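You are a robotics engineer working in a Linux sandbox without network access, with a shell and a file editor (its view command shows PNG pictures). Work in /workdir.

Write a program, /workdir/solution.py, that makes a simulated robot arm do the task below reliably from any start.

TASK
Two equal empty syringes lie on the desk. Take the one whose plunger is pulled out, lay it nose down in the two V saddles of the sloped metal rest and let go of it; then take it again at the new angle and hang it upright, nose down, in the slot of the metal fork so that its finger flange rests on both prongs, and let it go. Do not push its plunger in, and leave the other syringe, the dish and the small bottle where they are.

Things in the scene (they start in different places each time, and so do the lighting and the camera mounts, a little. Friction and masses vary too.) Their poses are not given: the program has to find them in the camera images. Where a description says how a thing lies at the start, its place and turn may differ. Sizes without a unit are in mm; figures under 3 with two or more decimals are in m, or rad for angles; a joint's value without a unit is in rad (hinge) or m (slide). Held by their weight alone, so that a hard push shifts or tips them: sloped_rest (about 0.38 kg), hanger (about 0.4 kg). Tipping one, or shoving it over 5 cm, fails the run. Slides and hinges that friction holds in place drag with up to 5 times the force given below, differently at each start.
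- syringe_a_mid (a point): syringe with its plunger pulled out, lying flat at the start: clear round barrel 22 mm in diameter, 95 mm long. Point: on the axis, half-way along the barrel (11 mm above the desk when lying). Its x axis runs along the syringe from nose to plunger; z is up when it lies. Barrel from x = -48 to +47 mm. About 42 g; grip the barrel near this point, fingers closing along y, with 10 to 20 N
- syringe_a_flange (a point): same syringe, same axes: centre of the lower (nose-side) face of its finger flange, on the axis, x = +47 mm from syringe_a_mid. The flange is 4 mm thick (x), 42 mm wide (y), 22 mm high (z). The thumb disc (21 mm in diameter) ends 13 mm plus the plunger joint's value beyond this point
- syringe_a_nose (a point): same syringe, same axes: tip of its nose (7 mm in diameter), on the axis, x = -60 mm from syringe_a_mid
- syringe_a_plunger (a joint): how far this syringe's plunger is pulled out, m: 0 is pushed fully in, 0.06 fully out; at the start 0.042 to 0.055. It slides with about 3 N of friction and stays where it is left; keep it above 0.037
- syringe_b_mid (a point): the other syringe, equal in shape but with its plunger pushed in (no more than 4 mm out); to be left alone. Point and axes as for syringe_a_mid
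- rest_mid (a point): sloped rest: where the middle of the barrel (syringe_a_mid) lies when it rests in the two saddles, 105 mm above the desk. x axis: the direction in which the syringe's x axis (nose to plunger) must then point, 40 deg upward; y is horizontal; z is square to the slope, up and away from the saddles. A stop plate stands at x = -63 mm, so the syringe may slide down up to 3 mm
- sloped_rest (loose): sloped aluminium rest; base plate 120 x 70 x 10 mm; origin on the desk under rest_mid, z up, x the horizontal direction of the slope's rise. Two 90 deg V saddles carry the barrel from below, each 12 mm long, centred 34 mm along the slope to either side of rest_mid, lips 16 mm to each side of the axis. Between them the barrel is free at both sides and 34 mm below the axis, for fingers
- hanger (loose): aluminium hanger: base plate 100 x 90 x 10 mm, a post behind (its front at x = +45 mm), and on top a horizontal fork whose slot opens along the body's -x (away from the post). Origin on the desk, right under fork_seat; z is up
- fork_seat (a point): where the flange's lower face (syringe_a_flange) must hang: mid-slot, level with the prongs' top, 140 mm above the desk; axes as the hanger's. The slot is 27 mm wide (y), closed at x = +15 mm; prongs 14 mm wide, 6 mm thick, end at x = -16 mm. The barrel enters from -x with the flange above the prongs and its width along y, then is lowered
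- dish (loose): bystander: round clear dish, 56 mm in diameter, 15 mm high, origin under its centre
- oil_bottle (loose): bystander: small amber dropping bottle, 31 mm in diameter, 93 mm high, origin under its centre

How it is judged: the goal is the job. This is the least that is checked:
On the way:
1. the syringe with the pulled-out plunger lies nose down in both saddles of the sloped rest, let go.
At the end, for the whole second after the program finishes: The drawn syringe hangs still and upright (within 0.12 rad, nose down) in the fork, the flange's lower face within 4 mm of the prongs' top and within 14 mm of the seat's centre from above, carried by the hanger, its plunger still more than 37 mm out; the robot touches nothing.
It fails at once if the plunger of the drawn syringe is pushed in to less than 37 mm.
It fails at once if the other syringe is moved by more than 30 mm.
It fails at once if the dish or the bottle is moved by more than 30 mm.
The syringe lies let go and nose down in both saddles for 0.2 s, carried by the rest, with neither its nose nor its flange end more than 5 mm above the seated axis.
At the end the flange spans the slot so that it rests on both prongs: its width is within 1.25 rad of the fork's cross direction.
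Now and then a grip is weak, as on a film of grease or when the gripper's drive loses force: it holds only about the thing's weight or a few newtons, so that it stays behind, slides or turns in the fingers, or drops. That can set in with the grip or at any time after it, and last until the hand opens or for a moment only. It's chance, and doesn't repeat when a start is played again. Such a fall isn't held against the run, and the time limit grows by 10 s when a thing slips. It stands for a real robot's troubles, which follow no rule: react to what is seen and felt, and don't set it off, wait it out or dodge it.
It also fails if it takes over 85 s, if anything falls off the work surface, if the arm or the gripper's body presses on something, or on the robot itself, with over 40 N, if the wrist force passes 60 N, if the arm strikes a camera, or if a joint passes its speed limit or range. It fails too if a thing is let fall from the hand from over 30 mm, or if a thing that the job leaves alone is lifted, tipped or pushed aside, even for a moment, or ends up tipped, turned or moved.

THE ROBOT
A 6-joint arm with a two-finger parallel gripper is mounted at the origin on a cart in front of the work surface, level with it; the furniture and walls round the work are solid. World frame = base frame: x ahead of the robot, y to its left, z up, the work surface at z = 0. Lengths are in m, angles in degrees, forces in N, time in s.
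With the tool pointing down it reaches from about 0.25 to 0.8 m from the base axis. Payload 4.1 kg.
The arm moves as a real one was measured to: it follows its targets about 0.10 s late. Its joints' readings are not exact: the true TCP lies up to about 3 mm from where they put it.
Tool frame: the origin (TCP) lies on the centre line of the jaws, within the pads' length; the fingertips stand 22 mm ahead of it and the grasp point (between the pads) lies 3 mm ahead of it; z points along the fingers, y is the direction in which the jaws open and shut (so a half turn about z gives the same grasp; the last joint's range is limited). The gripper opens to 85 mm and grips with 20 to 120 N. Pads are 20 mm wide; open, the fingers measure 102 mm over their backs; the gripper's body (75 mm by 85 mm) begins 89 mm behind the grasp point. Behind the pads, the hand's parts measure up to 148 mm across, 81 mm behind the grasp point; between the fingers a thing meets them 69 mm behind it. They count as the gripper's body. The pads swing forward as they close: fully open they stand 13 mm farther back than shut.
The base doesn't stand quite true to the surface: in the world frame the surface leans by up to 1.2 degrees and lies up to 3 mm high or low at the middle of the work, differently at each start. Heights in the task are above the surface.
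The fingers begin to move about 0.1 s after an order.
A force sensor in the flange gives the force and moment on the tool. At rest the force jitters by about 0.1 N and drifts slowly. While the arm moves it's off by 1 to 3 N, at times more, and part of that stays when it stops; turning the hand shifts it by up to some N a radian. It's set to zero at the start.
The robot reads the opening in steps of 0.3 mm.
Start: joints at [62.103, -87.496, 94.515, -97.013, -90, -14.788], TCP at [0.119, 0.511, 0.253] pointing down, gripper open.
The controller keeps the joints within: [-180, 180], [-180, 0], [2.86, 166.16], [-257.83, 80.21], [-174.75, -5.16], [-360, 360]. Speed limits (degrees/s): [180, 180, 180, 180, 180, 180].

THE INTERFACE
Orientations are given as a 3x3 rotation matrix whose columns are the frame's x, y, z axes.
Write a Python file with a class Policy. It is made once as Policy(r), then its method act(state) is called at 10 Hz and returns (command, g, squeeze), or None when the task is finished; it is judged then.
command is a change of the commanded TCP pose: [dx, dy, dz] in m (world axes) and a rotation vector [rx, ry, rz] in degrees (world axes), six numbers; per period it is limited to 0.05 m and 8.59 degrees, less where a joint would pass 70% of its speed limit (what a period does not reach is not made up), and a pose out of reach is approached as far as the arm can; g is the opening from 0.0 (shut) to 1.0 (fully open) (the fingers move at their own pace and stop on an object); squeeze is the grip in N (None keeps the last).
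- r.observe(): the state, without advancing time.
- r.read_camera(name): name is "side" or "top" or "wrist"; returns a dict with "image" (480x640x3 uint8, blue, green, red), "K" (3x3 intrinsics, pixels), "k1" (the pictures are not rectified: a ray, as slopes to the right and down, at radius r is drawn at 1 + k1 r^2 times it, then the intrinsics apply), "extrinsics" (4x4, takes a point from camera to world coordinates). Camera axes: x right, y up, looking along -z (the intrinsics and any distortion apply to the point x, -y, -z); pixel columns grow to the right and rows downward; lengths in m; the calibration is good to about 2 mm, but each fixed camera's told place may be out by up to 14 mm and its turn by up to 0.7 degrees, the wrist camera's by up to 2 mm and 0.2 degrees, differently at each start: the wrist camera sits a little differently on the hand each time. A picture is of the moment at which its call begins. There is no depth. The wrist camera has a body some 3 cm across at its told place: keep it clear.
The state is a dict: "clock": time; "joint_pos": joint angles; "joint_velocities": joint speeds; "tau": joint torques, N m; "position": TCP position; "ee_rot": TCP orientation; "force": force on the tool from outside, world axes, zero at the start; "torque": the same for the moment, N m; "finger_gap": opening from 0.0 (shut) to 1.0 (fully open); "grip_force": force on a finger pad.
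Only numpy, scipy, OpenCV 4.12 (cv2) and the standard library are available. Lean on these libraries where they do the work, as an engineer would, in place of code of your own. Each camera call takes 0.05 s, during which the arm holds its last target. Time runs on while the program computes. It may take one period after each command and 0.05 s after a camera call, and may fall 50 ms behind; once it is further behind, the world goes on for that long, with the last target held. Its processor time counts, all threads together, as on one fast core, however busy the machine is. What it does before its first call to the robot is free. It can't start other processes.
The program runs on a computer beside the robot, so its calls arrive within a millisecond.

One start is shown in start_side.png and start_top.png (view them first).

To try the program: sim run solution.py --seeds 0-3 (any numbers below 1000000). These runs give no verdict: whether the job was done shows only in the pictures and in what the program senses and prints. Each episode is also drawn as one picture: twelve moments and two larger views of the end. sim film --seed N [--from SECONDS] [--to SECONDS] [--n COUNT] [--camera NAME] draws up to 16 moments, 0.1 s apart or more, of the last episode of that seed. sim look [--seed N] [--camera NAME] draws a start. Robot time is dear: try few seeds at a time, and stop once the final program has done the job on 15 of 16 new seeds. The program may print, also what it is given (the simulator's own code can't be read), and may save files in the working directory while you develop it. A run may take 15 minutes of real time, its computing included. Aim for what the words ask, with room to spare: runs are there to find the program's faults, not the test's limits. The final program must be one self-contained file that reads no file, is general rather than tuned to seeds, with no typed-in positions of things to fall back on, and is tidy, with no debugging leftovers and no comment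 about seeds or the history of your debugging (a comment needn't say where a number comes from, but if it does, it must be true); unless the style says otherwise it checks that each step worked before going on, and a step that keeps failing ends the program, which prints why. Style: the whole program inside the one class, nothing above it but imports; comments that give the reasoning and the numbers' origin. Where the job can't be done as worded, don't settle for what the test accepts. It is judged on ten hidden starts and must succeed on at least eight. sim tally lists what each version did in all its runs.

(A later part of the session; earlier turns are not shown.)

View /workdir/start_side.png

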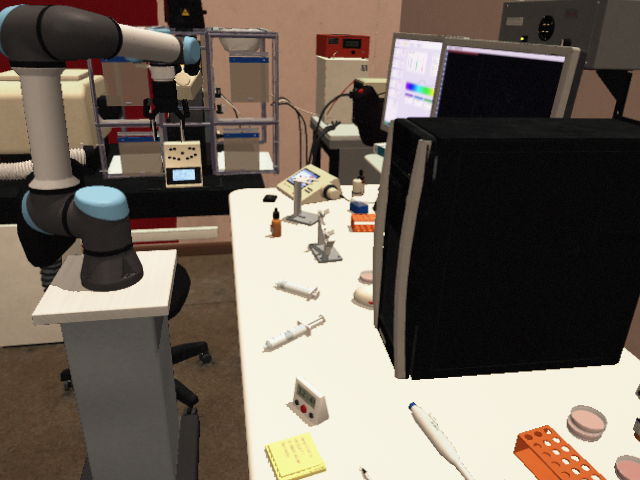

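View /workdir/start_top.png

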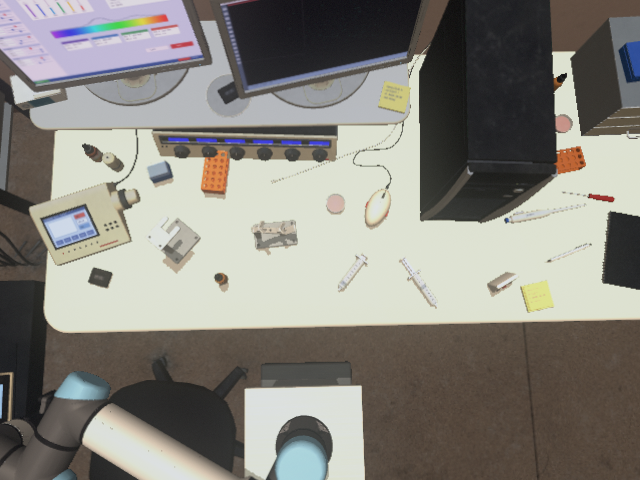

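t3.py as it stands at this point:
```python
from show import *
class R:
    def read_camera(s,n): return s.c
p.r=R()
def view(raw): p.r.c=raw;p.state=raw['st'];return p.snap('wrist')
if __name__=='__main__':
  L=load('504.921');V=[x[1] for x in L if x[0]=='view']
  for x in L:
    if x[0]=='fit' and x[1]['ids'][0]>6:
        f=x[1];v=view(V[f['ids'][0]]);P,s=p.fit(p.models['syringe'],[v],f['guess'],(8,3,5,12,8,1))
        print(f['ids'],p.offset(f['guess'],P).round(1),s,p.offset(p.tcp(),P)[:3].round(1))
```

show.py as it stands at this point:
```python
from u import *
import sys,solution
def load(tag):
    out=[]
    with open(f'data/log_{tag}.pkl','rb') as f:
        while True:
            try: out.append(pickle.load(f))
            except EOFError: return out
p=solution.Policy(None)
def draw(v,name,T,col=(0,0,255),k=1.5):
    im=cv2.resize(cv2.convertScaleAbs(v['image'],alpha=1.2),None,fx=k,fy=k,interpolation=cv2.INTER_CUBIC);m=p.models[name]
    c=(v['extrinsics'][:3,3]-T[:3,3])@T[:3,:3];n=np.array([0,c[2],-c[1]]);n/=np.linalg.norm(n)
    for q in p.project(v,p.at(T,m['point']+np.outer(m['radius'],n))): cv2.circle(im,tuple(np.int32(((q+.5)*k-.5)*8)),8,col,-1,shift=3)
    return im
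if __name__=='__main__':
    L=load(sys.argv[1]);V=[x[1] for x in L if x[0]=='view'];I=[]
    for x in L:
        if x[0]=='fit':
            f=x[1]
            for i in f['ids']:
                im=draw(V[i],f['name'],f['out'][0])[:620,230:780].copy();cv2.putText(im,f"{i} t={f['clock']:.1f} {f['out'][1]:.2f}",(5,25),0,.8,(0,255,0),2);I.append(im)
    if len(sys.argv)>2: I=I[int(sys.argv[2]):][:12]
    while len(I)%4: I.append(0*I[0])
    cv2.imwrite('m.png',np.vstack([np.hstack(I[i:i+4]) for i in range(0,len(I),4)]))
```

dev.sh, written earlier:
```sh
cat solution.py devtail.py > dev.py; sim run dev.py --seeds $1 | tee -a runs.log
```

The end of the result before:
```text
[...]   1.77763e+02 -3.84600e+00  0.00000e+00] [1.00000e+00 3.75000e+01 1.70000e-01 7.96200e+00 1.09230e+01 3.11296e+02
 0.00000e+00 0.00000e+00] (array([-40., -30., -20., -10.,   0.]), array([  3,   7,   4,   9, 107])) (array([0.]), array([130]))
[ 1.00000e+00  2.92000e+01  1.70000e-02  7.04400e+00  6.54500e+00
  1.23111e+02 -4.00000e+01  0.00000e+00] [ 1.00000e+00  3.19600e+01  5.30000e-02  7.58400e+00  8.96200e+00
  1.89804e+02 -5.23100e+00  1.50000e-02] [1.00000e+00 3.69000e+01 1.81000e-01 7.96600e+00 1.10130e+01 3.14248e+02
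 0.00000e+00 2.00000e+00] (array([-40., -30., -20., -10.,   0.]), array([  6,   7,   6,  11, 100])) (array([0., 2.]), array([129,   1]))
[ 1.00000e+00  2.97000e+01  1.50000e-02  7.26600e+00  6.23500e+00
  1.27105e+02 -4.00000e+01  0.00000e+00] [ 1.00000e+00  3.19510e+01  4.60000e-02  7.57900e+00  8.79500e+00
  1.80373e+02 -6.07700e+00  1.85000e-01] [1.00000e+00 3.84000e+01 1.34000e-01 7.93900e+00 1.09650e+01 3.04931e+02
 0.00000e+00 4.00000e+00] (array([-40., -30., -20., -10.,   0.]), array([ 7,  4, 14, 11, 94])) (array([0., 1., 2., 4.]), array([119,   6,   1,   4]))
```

```bash
cd /workdir; sh dev.sh 10-17 | grep -v "drawn, pic" | cut -c1-150
```

```text
seed 10: ran (32.21 s, 0.86 s of it while the program computed)
  peaks (forces smoothed over 0.04 s; joint_speed as a share of its limit): {'wrist_N': 15.73, 'joint_speed': 0.53}
  printed:
    TAG 104546
      3.2 s  hanger: at [493. 260.   3.] mm, heading 122, match 0.60
      5.5 s  rest: at [625. 117.   2.] mm, heading 112, match 0.62
      7.8 s  syringe: at [ 477. -241.    9.] mm, heading -164, match 0.68, rod 0.76, flange 0.55
     12.4 s  in hand [ 0.2  2.3  0.2  0.2  0.2 -1. ] 0.61 20.7
     14.8 s  in hand [ 0.1  0.3  0.2  1.8 -0.2 -0.2] 0.65 20.7
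     15.8 s  in hand [-0.1 -0.2 -0.1 -0.1 -0.1  0.1] 0.61 20.7
     16.5 s  in hand [ 0.2  0.2  0.3  0.  -0.3 -0.1] 0.61 20.7
     21.0 s  in the rest: nose and flange [-1.  -0.1] mm high, match 0.62
     23.5 s  in hand [-1.  -0.4 -0.5 -0.3  0.2 -0.1] 0.55 21.9
     25.3 s  in hand [0.  0.1 0.1 0.2 0.  0.1] 0.60 21.9
     26.0 s  in hand [-0.2 -0.1 -0.1 -0.3  0.1  0. ] 0.58 21.9
     27.8 s  in hand [ 0.  0. -0. -0.  0.  0.] 0.58 21.9
     30.8 s  in the fork: off by [ 0.4 -0.  -1.1  1.  -0.  -0.2] (mm, degrees), match 0.60
     30.8 s  done: the syringe hangs in the fork
seed 11: ran (42.29 s, 0.89 s of it while the program computed)
  peaks (forces smoothed over 0.04 s; joint_speed as a share of its limit): {'wrist_N': 12.89, 'joint_speed': 0.48}
  printed:
    TAG 503781
      3.4 s  hanger: at [590. 244.  -5.] mm, heading 143, match 0.56
      5.9 s  rest: at [650.  38.  -4.] mm, heading 90, match 0.62
      8.3 s  syringe: at [ 489. -208.    7.] mm, heading 176, match 0.65, rod 0.77, flange 0.56
     13.3 s  in hand [-0.2  0.3 -0.4  0.3  0.7 -0.1] 0.61 20.7
     13.9 s  trouble: the syringe slipped out of the fingers
     17.5 s  syringe: at [ 502. -210.    7.] mm, heading 176, match 0.64, rod 0.76, flange 0.55
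     22.4 s  in hand [-0.7  0.1 -1.1  0.3  1.4 -0.2] 0.61 20.7
     24.5 s  in hand [ 0.7  0.1  1.7  0.2 -1.5  0.3] 0.63 20.7
     25.7 s  in hand [ 0.1 -0.   0.3  0.  -0.3 -0. ] 0.58 20.7
     26.4 s  in hand [ 0.  0.  0. -0. -0.  0.] 0.60 20.7
     30.1 s  in the rest: nose and flange [ 0.6 -0.5] mm high, match 0.61
     32.6 s  in hand [ 0.8 -0.4  0.7 -1.2 -0.1  0.2] 0.53 21.6
     34.1 s  in hand [ 0. -0.  0.  0.  0.  0.] 0.51 21.6
     35.3 s  in hand [ 0.3  0.1  0.3  0.1 -0.  -0. ] 0.54 21.6
     36.1 s  in hand [ 0.4  0.1  0.2 -0.1 -0.1 -0. ] 0.55 21.6
     37.9 s  in hand [ 1.7  0.3  0.7  1.3 -0.2 -0. ] 0.55 21.6
     40.9 s  in the fork: off by [ 0.5 -0.6 -0.7  0.  -0.2  0.1] (mm, degrees), match 0.65
     40.9 s  done: the syringe hangs in the fork
seed 12: ran (33.83 s, 0.73 s of it while the program computed)
  peaks (forces smoothed over 0.04 s; joint_speed as a share of its limit): {'wrist_N': 5.29, 'joint_speed': 0.58}
  printed:
    TAG 773660
      3.2 s  hanger: at [553. 356.  -0.] mm, heading 126, match 0.63
      5.7 s  rest: at [569. 126.   2.] mm, heading 99, match 0.63
      8.6 s  syringe: at [ 484. -338.   14.] mm, heading -144, match 0.59, rod 0.68, flange 0.44
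     13.6 s  in hand [-0.1  1.   0.3  1.5  1.8 -0.5] 0.62 20.9
     16.2 s  in hand [ 0.   0.2 -0.2  0.1 -1.1 -0.1] 0.62 20.9
     17.3 s  in hand [ 0.1 -0.1  0.5 -0.1  0.3  0.2] 0.61 20.9
     18.0 s  in hand [-0.2  0.2 -0.5  0.5  0.4 -0.3] 0.60 20.9
     22.2 s  in the rest: nose and flange [-1.2 -2.3] mm high, match 0.61
     24.6 s  in hand [ 0.1  0.   0.1  0.3  0.1 -0. ] 0.54 21.8
     26.0 s  in hand [ 0.1 -0.1  0.1 -0.   0.1 -0.2] 0.56 21.8
     27.0 s  in hand [-0.2  0.1  0.  -0.  -0.3  0.1] 0.56 21.8
     27.8 s  in hand [-0.  0.  0. -0.  0.  0.] 0.53 21.8
     29.5 s  in hand [-0.1 -0.  -0.   0.2  0.1 -0.1] 0.52 21.8
     32.5 s  in the fork: off by [ 0.5 -0.2 -1.1  0.2 -0.2  0. ] (mm, degrees), match 0.53
     32.5 s  done: the syringe hangs in the fork
seed 13: ran (33.07 s, 0.67 s of it while the program computed)
  peaks (forces smoothed over 0.04 s; joint_speed as a share of its limit): {'wrist_N': 11.75, 'joint_speed': 0.46}
  printed:
    TAG 974888
      3.3 s  hanger: at [567. 299.   2.] mm, heading 143, match 0.59
      6.3 s  rest: at [528. -74.   2.] mm, heading 112, match 0.54
      7.7 s  syringe: at [ 469. -411.   10.] mm, heading 61, match 0.68, rod 0.73, flange 0.53
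     13.1 s  in hand [-0.7 -0.9 -0.7  0.4  0.3  0.3] 0.66 20.9
     15.2 s  in hand [-0.6 -0.3 -1.  -1.   0.9 -0.1] 0.64 20.9
     16.1 s  in hand [ 0.1  0.1  0.1 -0.2 -0.   0.1] 0.59 20.9
     16.9 s  in hand [ 0.1 -0.1  0.2 -0.4 -0.3  0. ] 0.55 20.9
     20.9 s  in the rest: nose and flange [ 0.2 -0.6] mm high, match 0.56
     23.6 s  in hand [-0.1  0.2  0.  -0.  -0.2  0.1] 0.54 21.8
     25.3 s  in hand [-1.5 -0.3 -0.6 -0.6  0.2 -0.1] 0.56 21.8
     26.3 s  in hand [-0.  0.  0. -0.  0. -0.] 0.58 21.8
     27.0 s  in hand [-0.  0. -0. -0.  0. -0.] 0.58 21.8
     28.8 s  in hand [-0.7  0.  -0.3  0.3  0.2 -0.1] 0.58 21.8
     31.7 s  in the fork: off by [ 0.6 -0.2 -1.   0.4 -0.2 -0.3] (mm, degrees), match 0.61
     31.7 s  done: the syringe hangs in the fork
seed 14: ran (35.33 s, 3.02 s of it while the program computed)
  peaks (forces smoothed over 0.04 s; joint_speed as a share of its limit): {'wrist_N': 13.69, 'joint_speed': 0.55}
  printed:
    TAG 592661
      3.5 s  hanger: at [610. 332.  -1.] mm, heading 148, match 0.58
      6.4 s  rest: at [458. -21.  -1.] mm, heading 99, match 0.57
      7.9 s  syringe: at [ 413. -227.   10.] mm, heading 95, match 0.67, rod 0.82, flange 0.53
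     13.0 s  in hand [-1.  -0.2 -1.1  0.1  1.3 -0.1] 0.66 20.6
     14.7 s  in hand [-0.  0.  0. -0. -0.  0.] 0.66 20.6
     15.7 s  in hand [-0.   0.  -0.1 -0.   0.  -0.2] 0.63 20.6
     16.4 s  in hand [-0.  0. -0.  0.  0.  0.] 0.65 20.6
     20.7 s  in the rest: nose and flange [0.2 0.2] mm high, match 0.70
     23.4 s  in hand [-1.1 -0.2 -0.9  0.5  0.3 -0.4] 0.48 21.8
     25.8 s  in hand [-0.1  0.2  0.1  0.   0.2  0.3] 0.43 21.8
     27.3 s  in hand [ 0.   0.2  0.1 -0.3 -0.1 -0.2] 0.46 21.8
     28.4 s  in hand [ 0.7 -0.   0.3 -0.8 -0.   0.3] 0.45 21.8
     30.6 s  in hand [-0.2 -0.1 -0.1  0.6  0.1 -0. ] 0.49 21.8
     34.0 s  in the fork: off by [ 1.1 -0.8 -0.9 -0.7 -0.2  0.1] (mm, degrees), match 0.62
     34.0 s  done: the syringe hangs in the fork
seed 15: ran (34.09 s, 0.74 s of it while the program computed)
  peaks (forces smoothed over 0.04 s; joint_speed as a share of its limit): {'wrist_N': 11.15, 'joint_speed': 0.46}
  printed:
    TAG 251911
      3.2 s  hanger: at [493. 228.   2.] mm, heading 135, match 0.59
      5.9 s  rest: at [531.  43.   0.] mm, heading 86, match 0.62
      8.7 s  syringe: at [ 460. -164.    7.] mm, heading -151, match 0.62, rod 0.77, flange 0.46
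     14.2 s  in hand [ 0.2  2.7 -0.8 -0.6  1.2 -1.4] 0.63 20.4
     16.4 s  in hand [-0.7  0.6 -1.2  1.7  0.6 -0.5] 0.61 20.4
     18.0 s  in hand [ 0.2 -0.2  0.4  0.1 -0.3  0.1] 0.59 20.4
     18.7 s  in hand [ 0.2  0.   0.4 -0.1 -0.4 -0. ] 0.60 20.4
     22.8 s  in the rest: nose and flange [-0.3  0.9] mm high, match 0.62
     25.3 s  in hand [-1.5 -0.2 -1.1  0.4  0.3 -0.1] 0.56 21.8
     27.4 s  in hand [-0.7  0.2 -0.2  0.   0.1 -0. ] 0.59 21.8
     28.1 s  in hand [ 0.3 -0.2  0.1 -1.2  0.1  0.2] 0.57 21.8
     29.9 s  in hand [-0.9  0.2 -0.4  1.7  0.1 -0.2] 0.57 21.8
     32.7 s  in the fork: off by [ 0.5  0.2 -1.2  0.1 -0.2 -0.4] (mm, degrees), match 0.59
     32.7 s  done: the syringe hangs in the fork
seed 16: ran (32.97 s, 0.62 s of it while the program computed)
  peaks (forces smoothed over 0.04 s; joint_speed as a share of its limit): {'wrist_N': 11.17, 'joint_speed': 0.44}
  printed:
    TAG 001675
      3.3 s  hanger: at [527. 208.   2.] mm, heading 130, match 0.57
      5.6 s  rest: at [595.  65.   2.] mm, heading 116, match 0.57
      7.4 s  syringe: at [ 551. -298.   17.] mm, heading 101, match 0.62, rod 0.71, flange 0.55
     14.4 s  in hand [-1.9  0.3 -2.9 -0.6  1.1 -0.1] 0.60 21.2
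     16.3 s  in hand [ 1.  -0.   1.6 -1.4 -0.8  0.2] 0.60 21.2
     17.3 s  in hand [ 0.4  0.3  0.5  0.7 -0.4 -0.1] 0.62 21.2
     18.0 s  in hand [ 0.  0. -0.  0.  0. -0.] 0.62 21.2
     21.5 s  in the rest: nose and flange [ 0.2 -0.6] mm high, match 0.64
     24.1 s  in hand [-0.3  0.1  0.1  0.2  0.1 -0. ] 0.59 21.9
     25.9 s  in hand [-0.4  0.1 -0.  -0.2 -0.   0.1] 0.59 21.9
     26.6 s  in hand [-0.4  0.  -0.2  0.1  0.1 -0.1] 0.57 21.9
     28.4 s  in hand [-0.  0. -0.  0.  0.  0.] 0.56 21.9
     31.6 s  in the fork: off by [ 0.2 -0.3 -0.4  0.  -0.3  0. ] (mm, degrees), match 0.62
     31.6 s  done: the syringe hangs in the fork
seed 17: ran (32.89 s, 0.59 s of it while the program computed)
  peaks (forces smoothed over 0.04 s; joint_speed as a share of its limit): {'wrist_N': 15.4, 'joint_speed': 0.45}
  printed:
    TAG 571730
      2.9 s  hanger: at [456. 343.   8.] mm, heading 117, match 0.61
      5.6 s  rest: at [595.  38.   6.] mm, heading 112, match 0.54
      7.5 s  syringe: at [ 513. -116.   13.] mm, heading -3, match 0.68, rod 0.68, flange 0.48
     12.9 s  in hand [-0.3  0.8 -0.7  1.1  0.6 -0.7] 0.66 20.8
     14.7 s  in hand [ 0.  -0.3  0.  -0.2 -0.   0.2] 0.61 20.8
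     16.5 s  in hand [ 0.5  0.3  1.  -0.1 -0.8  0.1] 0.56 20.8
     17.2 s  in hand [ 0.3  0.3  0.6  0.6 -0.4 -0.5] 0.54 20.8
     20.7 s  in the rest: nose and flange [-1.8 -0.3] mm high, match 0.60
     23.2 s  in hand [-0.4 -0.  -0.1  0.1  0.2 -0.2] 0.54 21.6
     24.8 s  in hand [-0.5 -0.1 -0.2 -0.8  0.1  0.2] 0.56 21.6
     25.7 s  in hand [-1.1 -0.  -0.4 -0.   0.1  0. ] 0.55 21.6
     26.5 s  in hand [-0.3 -0.  -0.1  0.1  0.1 -0. ] 0.54 21.6
     28.2 s  in hand [ 0.5  0.1  0.2  0.7  0.1 -0.1] 0.55 21.6
     31.5 s  in the fork: off by [ 0.1 -0.1 -0.6 -0.8 -0.1 -0.3] (mm, degrees), match 0.60
     31.5 s  done: the syringe hangs in the fork
8 run
```

```bash
cd /workdir; cat > t9.py <<'E'
from t3 import *
for t in ('251911','104546','974888'):
    L=load(t);V=[x[1] for x in L if x[0]=='view'];print(t)
    for v in V[1::4]:
        p.state=v['st'];print(p.offset(p.tcp()@p.pose(p.CAMERA,yaw=90)@p.pose(roll=180-14),v['extrinsics']).round(2))
    for x in L:
        if x[0]=='fit' and x[1]['held'] is not None:
            f=x[1];p.state=V[f['ids'][0]]['st'];h=np.linalg.inv(p.tcp())@f['out'][0];print('   y',round(h[1,3]*1e3,1),'yaw',round(h[1,0]*57,1),f['name'])
    F=[x[1] for x in L if x[0]=='fit']
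    for f in F:
        if f['name']=='steep' and f['held'] is None: print(p.offset(f['guess'],f['out'][0]).round(1))
E
python3 t9.py; python3 show.py 251911 6
```

View /workdir/m.png

```text
251911
[-0.15  0.05 -0.24 -0.09 -0.02 -0.01]
[-0.14  0.05 -0.24 -0.09 -0.03 -0.01]
[-0.15  0.05 -0.24 -0.09 -0.03 -0.01]
[-0.15  0.05 -0.25 -0.09 -0.02 -0.01]
   y -2.5 yaw 1.4 flat
   y -3.0 yaw 1.9 flat
   y -2.8 yaw 1.8 flat
   y -2.8 yaw 1.8 flat
   y -2.4 yaw 0.1 steep
   y -2.5 yaw 0.1 steep
   y -2.4 yaw -0.1 steep
   y -2.6 yaw 0.1 steep
[-1.3  0.6  0.4 -1.9 -0.7  0.1]
[ 0.5  0.2 -1.2  0.1 -0.2 -0.4]
104546
[-0.15  0.05 -0.24 -0.09 -0.03 -0.01]
[-0.14  0.05 -0.24 -0.09 -0.03 -0.01]
[-0.15  0.05 -0.24 -0.09 -0.03 -0.01]
[-0.15  0.05 -0.24 -0.09 -0.03 -0.01]
   y -2.0 yaw 1.0 flat
   y -2.3 yaw 1.2 flat
   y -2.1 yaw 1.1 flat
   y -2.3 yaw 1.2 flat
   y -1.7 yaw 0.1 steep
   y -1.8 yaw -0.0 steep
   y -1.7 yaw -0.0 steep
   y -1.8 yaw -0.0 steep
[-3.2  0.3 -0.5 -2.4 -0.5  0.4]
[ 0.4 -0.  -1.1  1.  -0.  -0.2]
974888
[-0.15  0.05 -0.25 -0.09 -0.02 -0.01]
[-0.15  0.04 -0.25 -0.09 -0.02 -0.01]
[-0.15  0.05 -0.25 -0.09 -0.03 -0.01]
[-0.15  0.06 -0.25 -0.09 -0.03 -0.01]
[-0.15  0.05 -0.25 -0.09 -0.02 -0.01]
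   y 0.7 yaw -0.3 flat
   y 0.9 yaw -0.2 flat
   y 0.9 yaw -0.2 flat
   y 0.9 yaw -0.3 flat
   y 0.4 yaw -0.1 steep
   y 0.7 yaw 0.0 steep
   y 0.6 yaw 0.0 steep
   y 0.6 yaw 0.1 steep
   y 0.6 yaw 0.1 steep
[-2.9  0.9  0.   4.8  0.5 -0. ]
[ 0.6 -0.2 -1.   0.4 -0.2 -0.3]
```

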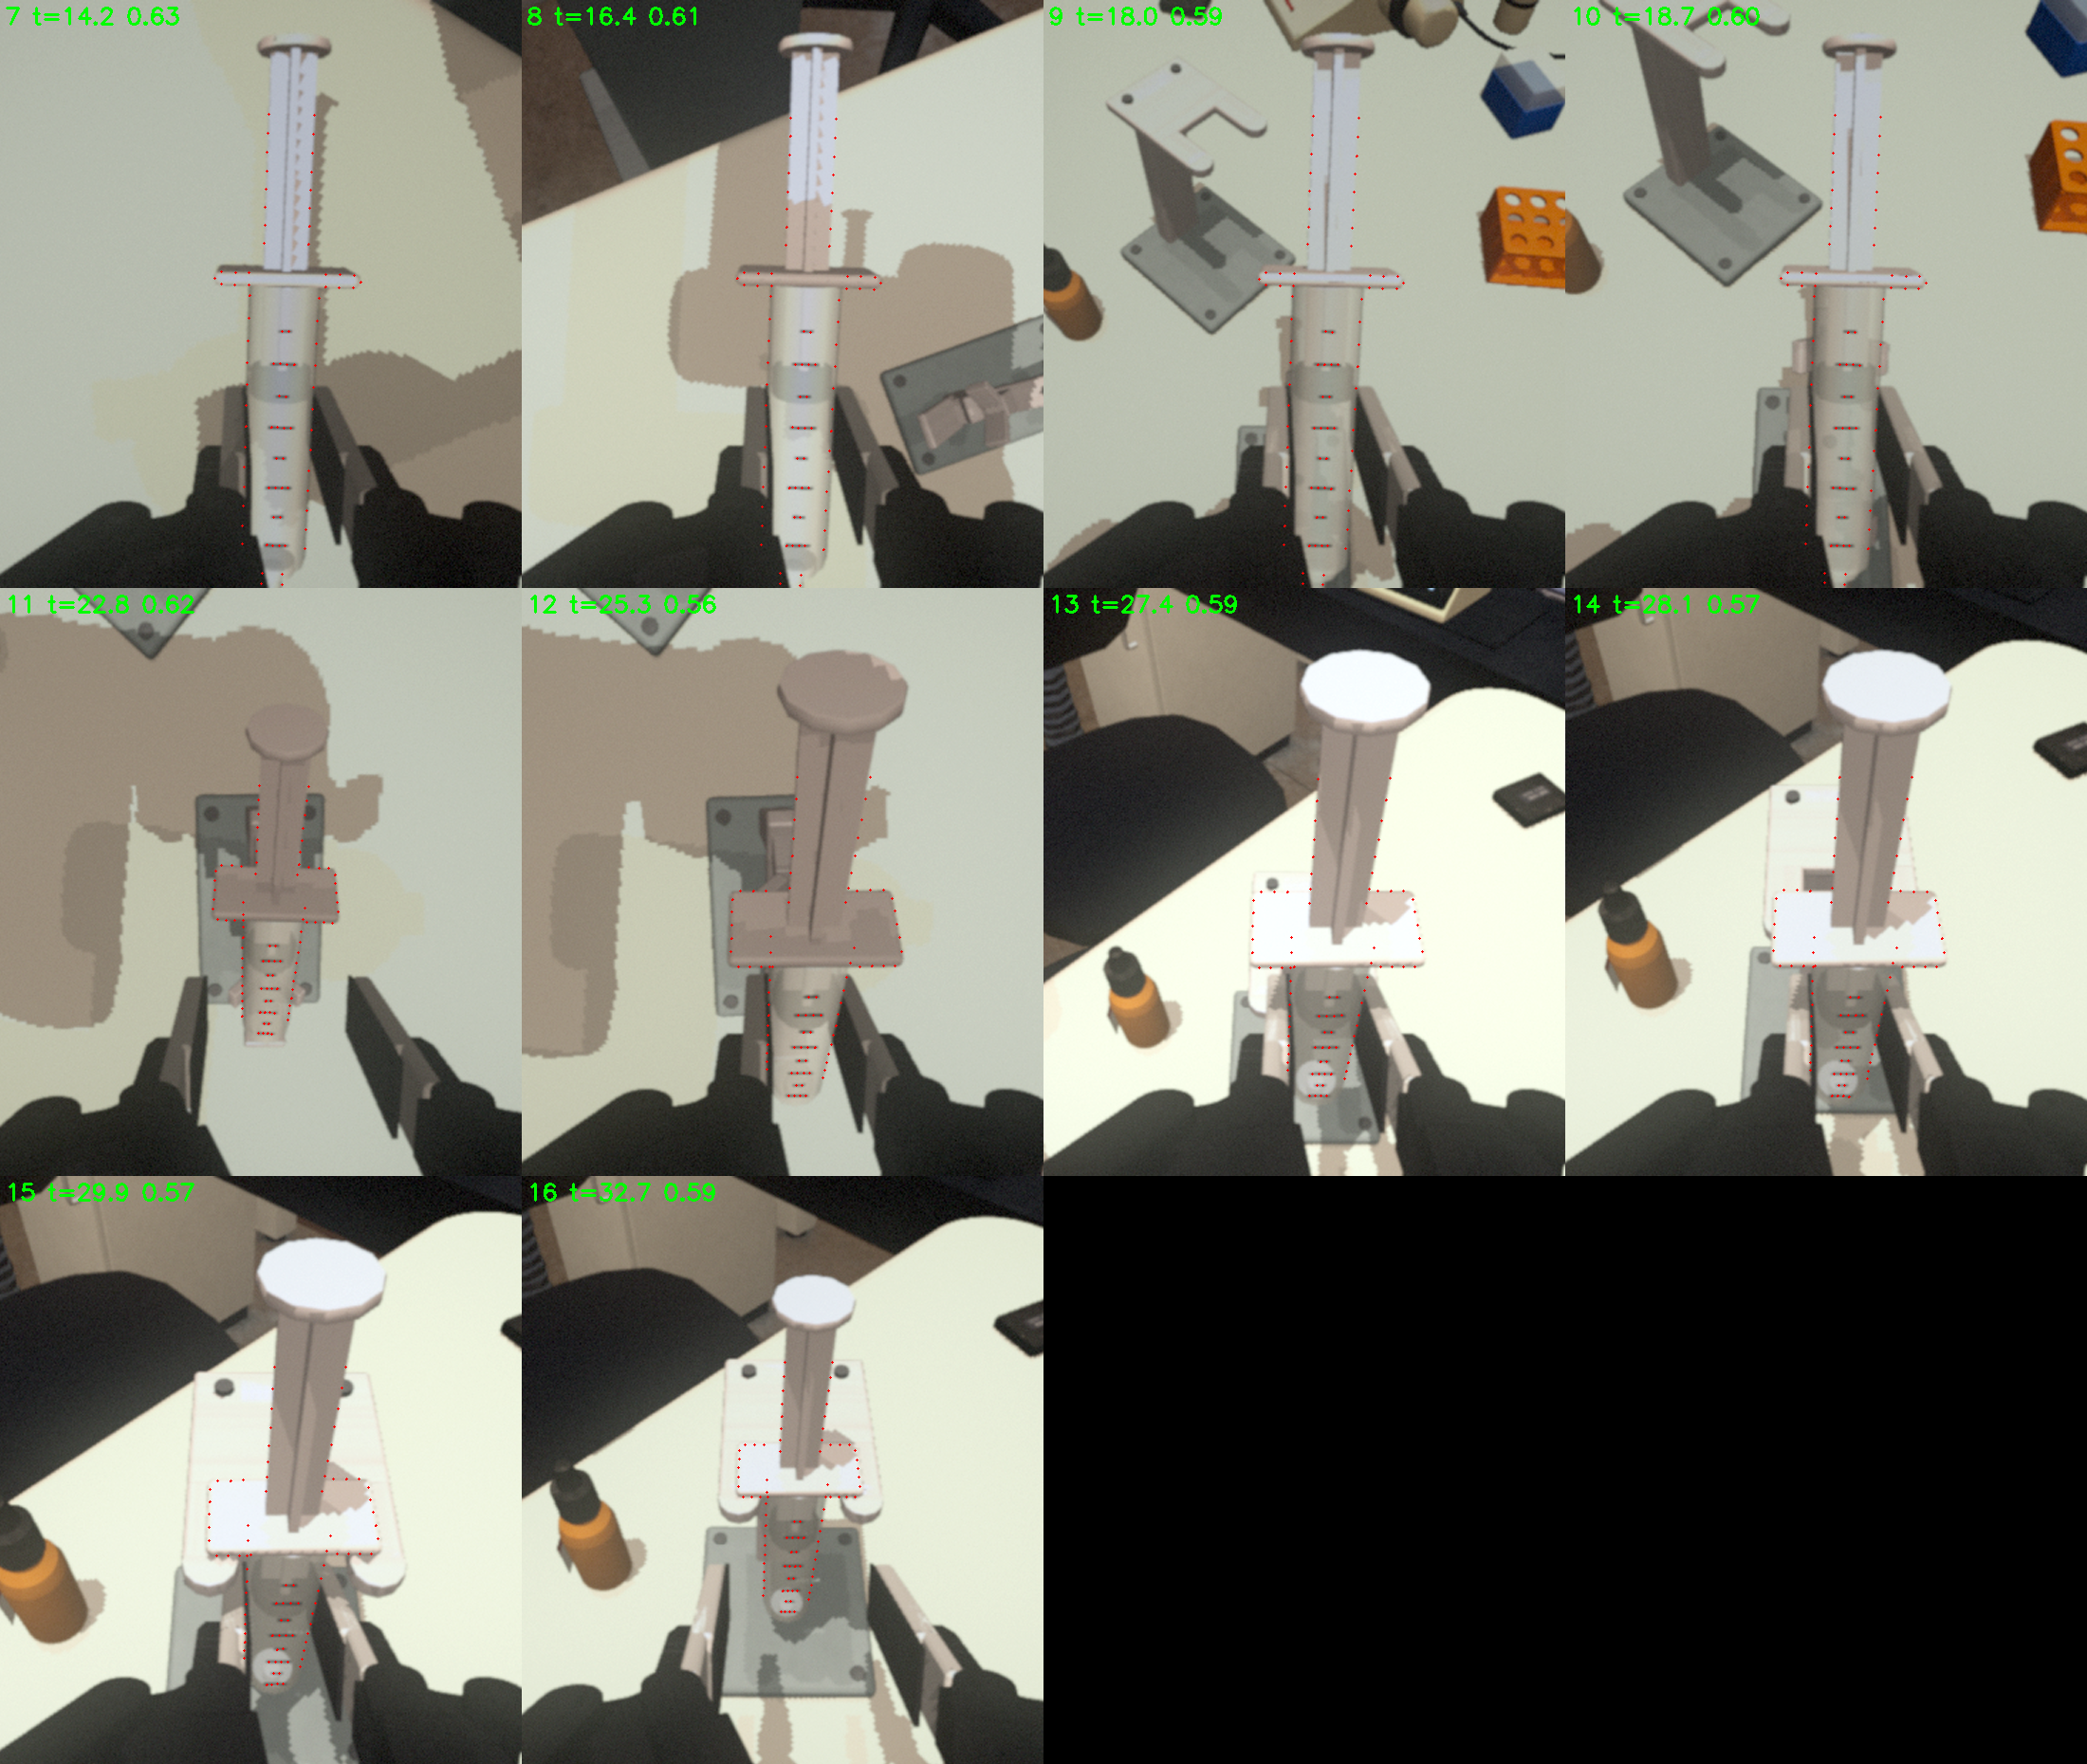

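```bash
cd /workdir; cat > emu.py <<'E'

_Q = Policy
class Policy(_Q):
    """loosens the fingers once: MODE = (grip number, seconds after closing, periods, gap mm)"""
    n=0; t0=None; left=None
    def close_on(s, x):
        yield from super().close_on(x)
        s.n+=1; s.t0=s.state['clock']
    def act(s, st):
        out=super().act(st)
        if out is not None and s.n==MODE[0] and s.held is not None and st['clock']-s.t0>MODE[1]:
            if s.left is None: s.left=MODE[2]; print('LOOSEN',st['clock'])
            if s.left>0:
                s.left-=1
                return out[0],MODE[3]/85,out[2]
        return out
E
cat > emu.sh <<'E'
f=emu_$1.py; (cat solution.py devtail.py; echo "MODE=$2"; cat emu.py) > $f; sim run $f --seeds $1 | grep -v "drawn, pic"| cut -c1-160 > emu_$1.txt
E
sh emu.sh 20 "(2,2.6,1,22.4)"; sh emu.sh 21 "(1,1.8,3,21.9)"; cat emu_20.txt emu_21.txt
```

```text
seed 20: ran (61.83 s, 1.83 s of it while the program computed)
  peaks (forces smoothed over 0.04 s; joint_speed as a share of its limit): {'wrist_N': 11.78, 'joint_speed': 0.53}
  printed:
    TAG 289393
      2.9 s  hanger: at [470. 382.  -4.] mm, heading 128, match 0.56
      5.6 s  rest: at [589.  87.   0.] mm, heading 88, match 0.56
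      7.5 s  syringe: at [ 429. -376.   14.] mm, heading 29, match 0.60, rod 0.74, flange 0.58
     12.3 s  in hand [-0.1  0.5  0.9 -0.1  0.8 -0.6] 0.63 20.9
     14.8 s  in hand [ 0.  -0.2  0.1 -0.  -0.4  0.2] 0.63 20.9
     15.7 s  in hand [-0.5  0.1 -0.7  0.6  0.9 -0.2] 0.65 20.9
     16.5 s  in hand [ 0.  0. -0. -0. -0.  0.] 0.64 20.9
     20.5 s  in the rest: nose and flange [ 0.2 -1. ] mm high, match 0.64
     23.2 s  in hand [ 1.  -0.2  0.5  0.1 -0.3  0.1] 0.53 21.8
     24.7 s  in hand [-0.  0.  0.  0.  0.  0.] 0.61 21.8
    LOOSEN 24.9417
     25.7 s  in hand [-31.4   0.1  -6.1   0.6   1.9  -0.2] 0.54 21.7
     25.7 s  the syringe moved in the fingers by [-31.4   0.1  -6.1   0.6   1.9  -0.2] (mm, degrees)
     25.7 s  trouble: this grip does not fit under the prongs
     26.5 s  in hand [-0.6 -0.  -0.2  0.3  0.1 -0. ] 0.54 21.7
     29.8 s  in hand [-1.   0.2 -0.5  1.4  0.3 -0.5] 0.46 21.8
     31.8 s  in hand [-0.  -0.2  0.  -0.2 -0.1  0. ] 0.53 21.8
     36.2 s  syringe: at [ 472. -352.   17.] mm, heading -151, match 0.56, rod 0.78, flange 0.55
     41.7 s  in hand [-0.3  0.6 -1.3  3.3  1.2 -0.6] 0.58 21.0
     44.3 s  in hand [ 0.1 -0.7  0.3 -3.4 -0.4  0.7] 0.66 21.0
     45.4 s  in hand [-1.   0.2 -1.9  1.8  1.3 -0.4] 0.65 21.0
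     46.1 s  in hand [ 1.   0.5  2.   1.6 -1.3 -0.1] 0.66 21.0
     49.9 s  in the rest: nose and flange [-0.   0.3] mm high, match 0.66
     52.5 s  in hand [-0.4 -0.3 -0.2 -0.5  0.2 -0. ] 0.53 21.7
     54.1 s  in hand [ 0.5 -0.   0.3 -0.2  0.   0. ] 0.60 21.7
     55.0 s  in hand [ 0.  -0.1  0.1 -0.1  0.1  0.1] 0.61 21.7
     55.8 s  in hand [-0.8 -0.  -0.4  0.   0.1  0. ] 0.61 21.7
     57.5 s  in hand [-0.  0.  0. -0.  0. -0.] 0.60 21.7
     60.5 s  in the fork: off by [ 1.1  0.  -0.7 -0.8 -0.3 -0.2] (mm, degrees), match 0.66
     60.5 s  done: the syringe hangs in the fork
1 run
seed 21: ran (48.44 s, 0.94 s of it while the program computed)
  peaks (forces smoothed over 0.04 s; joint_speed as a share of its limit): {'wrist_N': 8.8, 'joint_speed': 0.58}
  printed:
    TAG 610059
      3.4 s  hanger: at [576. 240.   0.] mm, heading 147, match 0.58
      6.0 s  rest: at [535.   1.   3.] mm, heading 113, match 0.57
      7.9 s  syringe: at [ 524. -144.   14.] mm, heading -4, match 0.62, rod 0.77, flange 0.40
     13.2 s  in hand [-0.7  0.  -1.  -0.8  1.8 -0.3] 0.62 20.7
    LOOSEN 14.1333
     14.6 s  trouble: the syringe slipped out of the fingers
     17.9 s  in the rest: nose and flange [ 1.9 -0.5] mm high, match 0.11
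     17.9 s  the syringe is not in the rest
     20.5 s  rest: at [535.   2.   3.] mm, heading 113, match 0.55
     23.7 s  syringe: at [ 517. -129.   14.] mm, heading -11, match 0.59, rod 0.77, flange 0.36
     28.7 s  in hand [ 0.2 -0.3  0.7 -3.2  0.9 -0. ] 0.63 20.7
     31.7 s  in hand [-0.4  0.4 -0.7  1.7  0.6 -0.4] 0.61 20.8
     32.5 s  in hand [-0.1  0.2 -0.1  1.   0.1 -0.1] 0.61 20.8
     36.5 s  in the rest: nose and flange [-1.4 -1.4] mm high, match 0.63
     39.0 s  in hand [ 1.5  0.7  0.5  0.7 -0.2  0.2] 0.55 22.4
     40.5 s  in hand [-1.4 -0.3 -0.5  0.2  0.4 -0.5] 0.53 22.3
     41.6 s  in hand [-0.7 -0.  -0.2  0.2 -0.   0.2] 0.56 22.3
     42.4 s  in hand [-0.1 -0.  -0.1 -0.6  0.1 -0. ] 0.55 22.3
     44.1 s  in hand [-0.9 -0.1 -0.4 -0.   0.   0. ] 0.54 22.3
     47.1 s  in the fork: off by [ 0.1 -0.4 -1.1  0.9 -0.1 -0.3] (mm, degrees), match 0.64
     47.1 s  done: the syringe hangs in the fork
1 run
```

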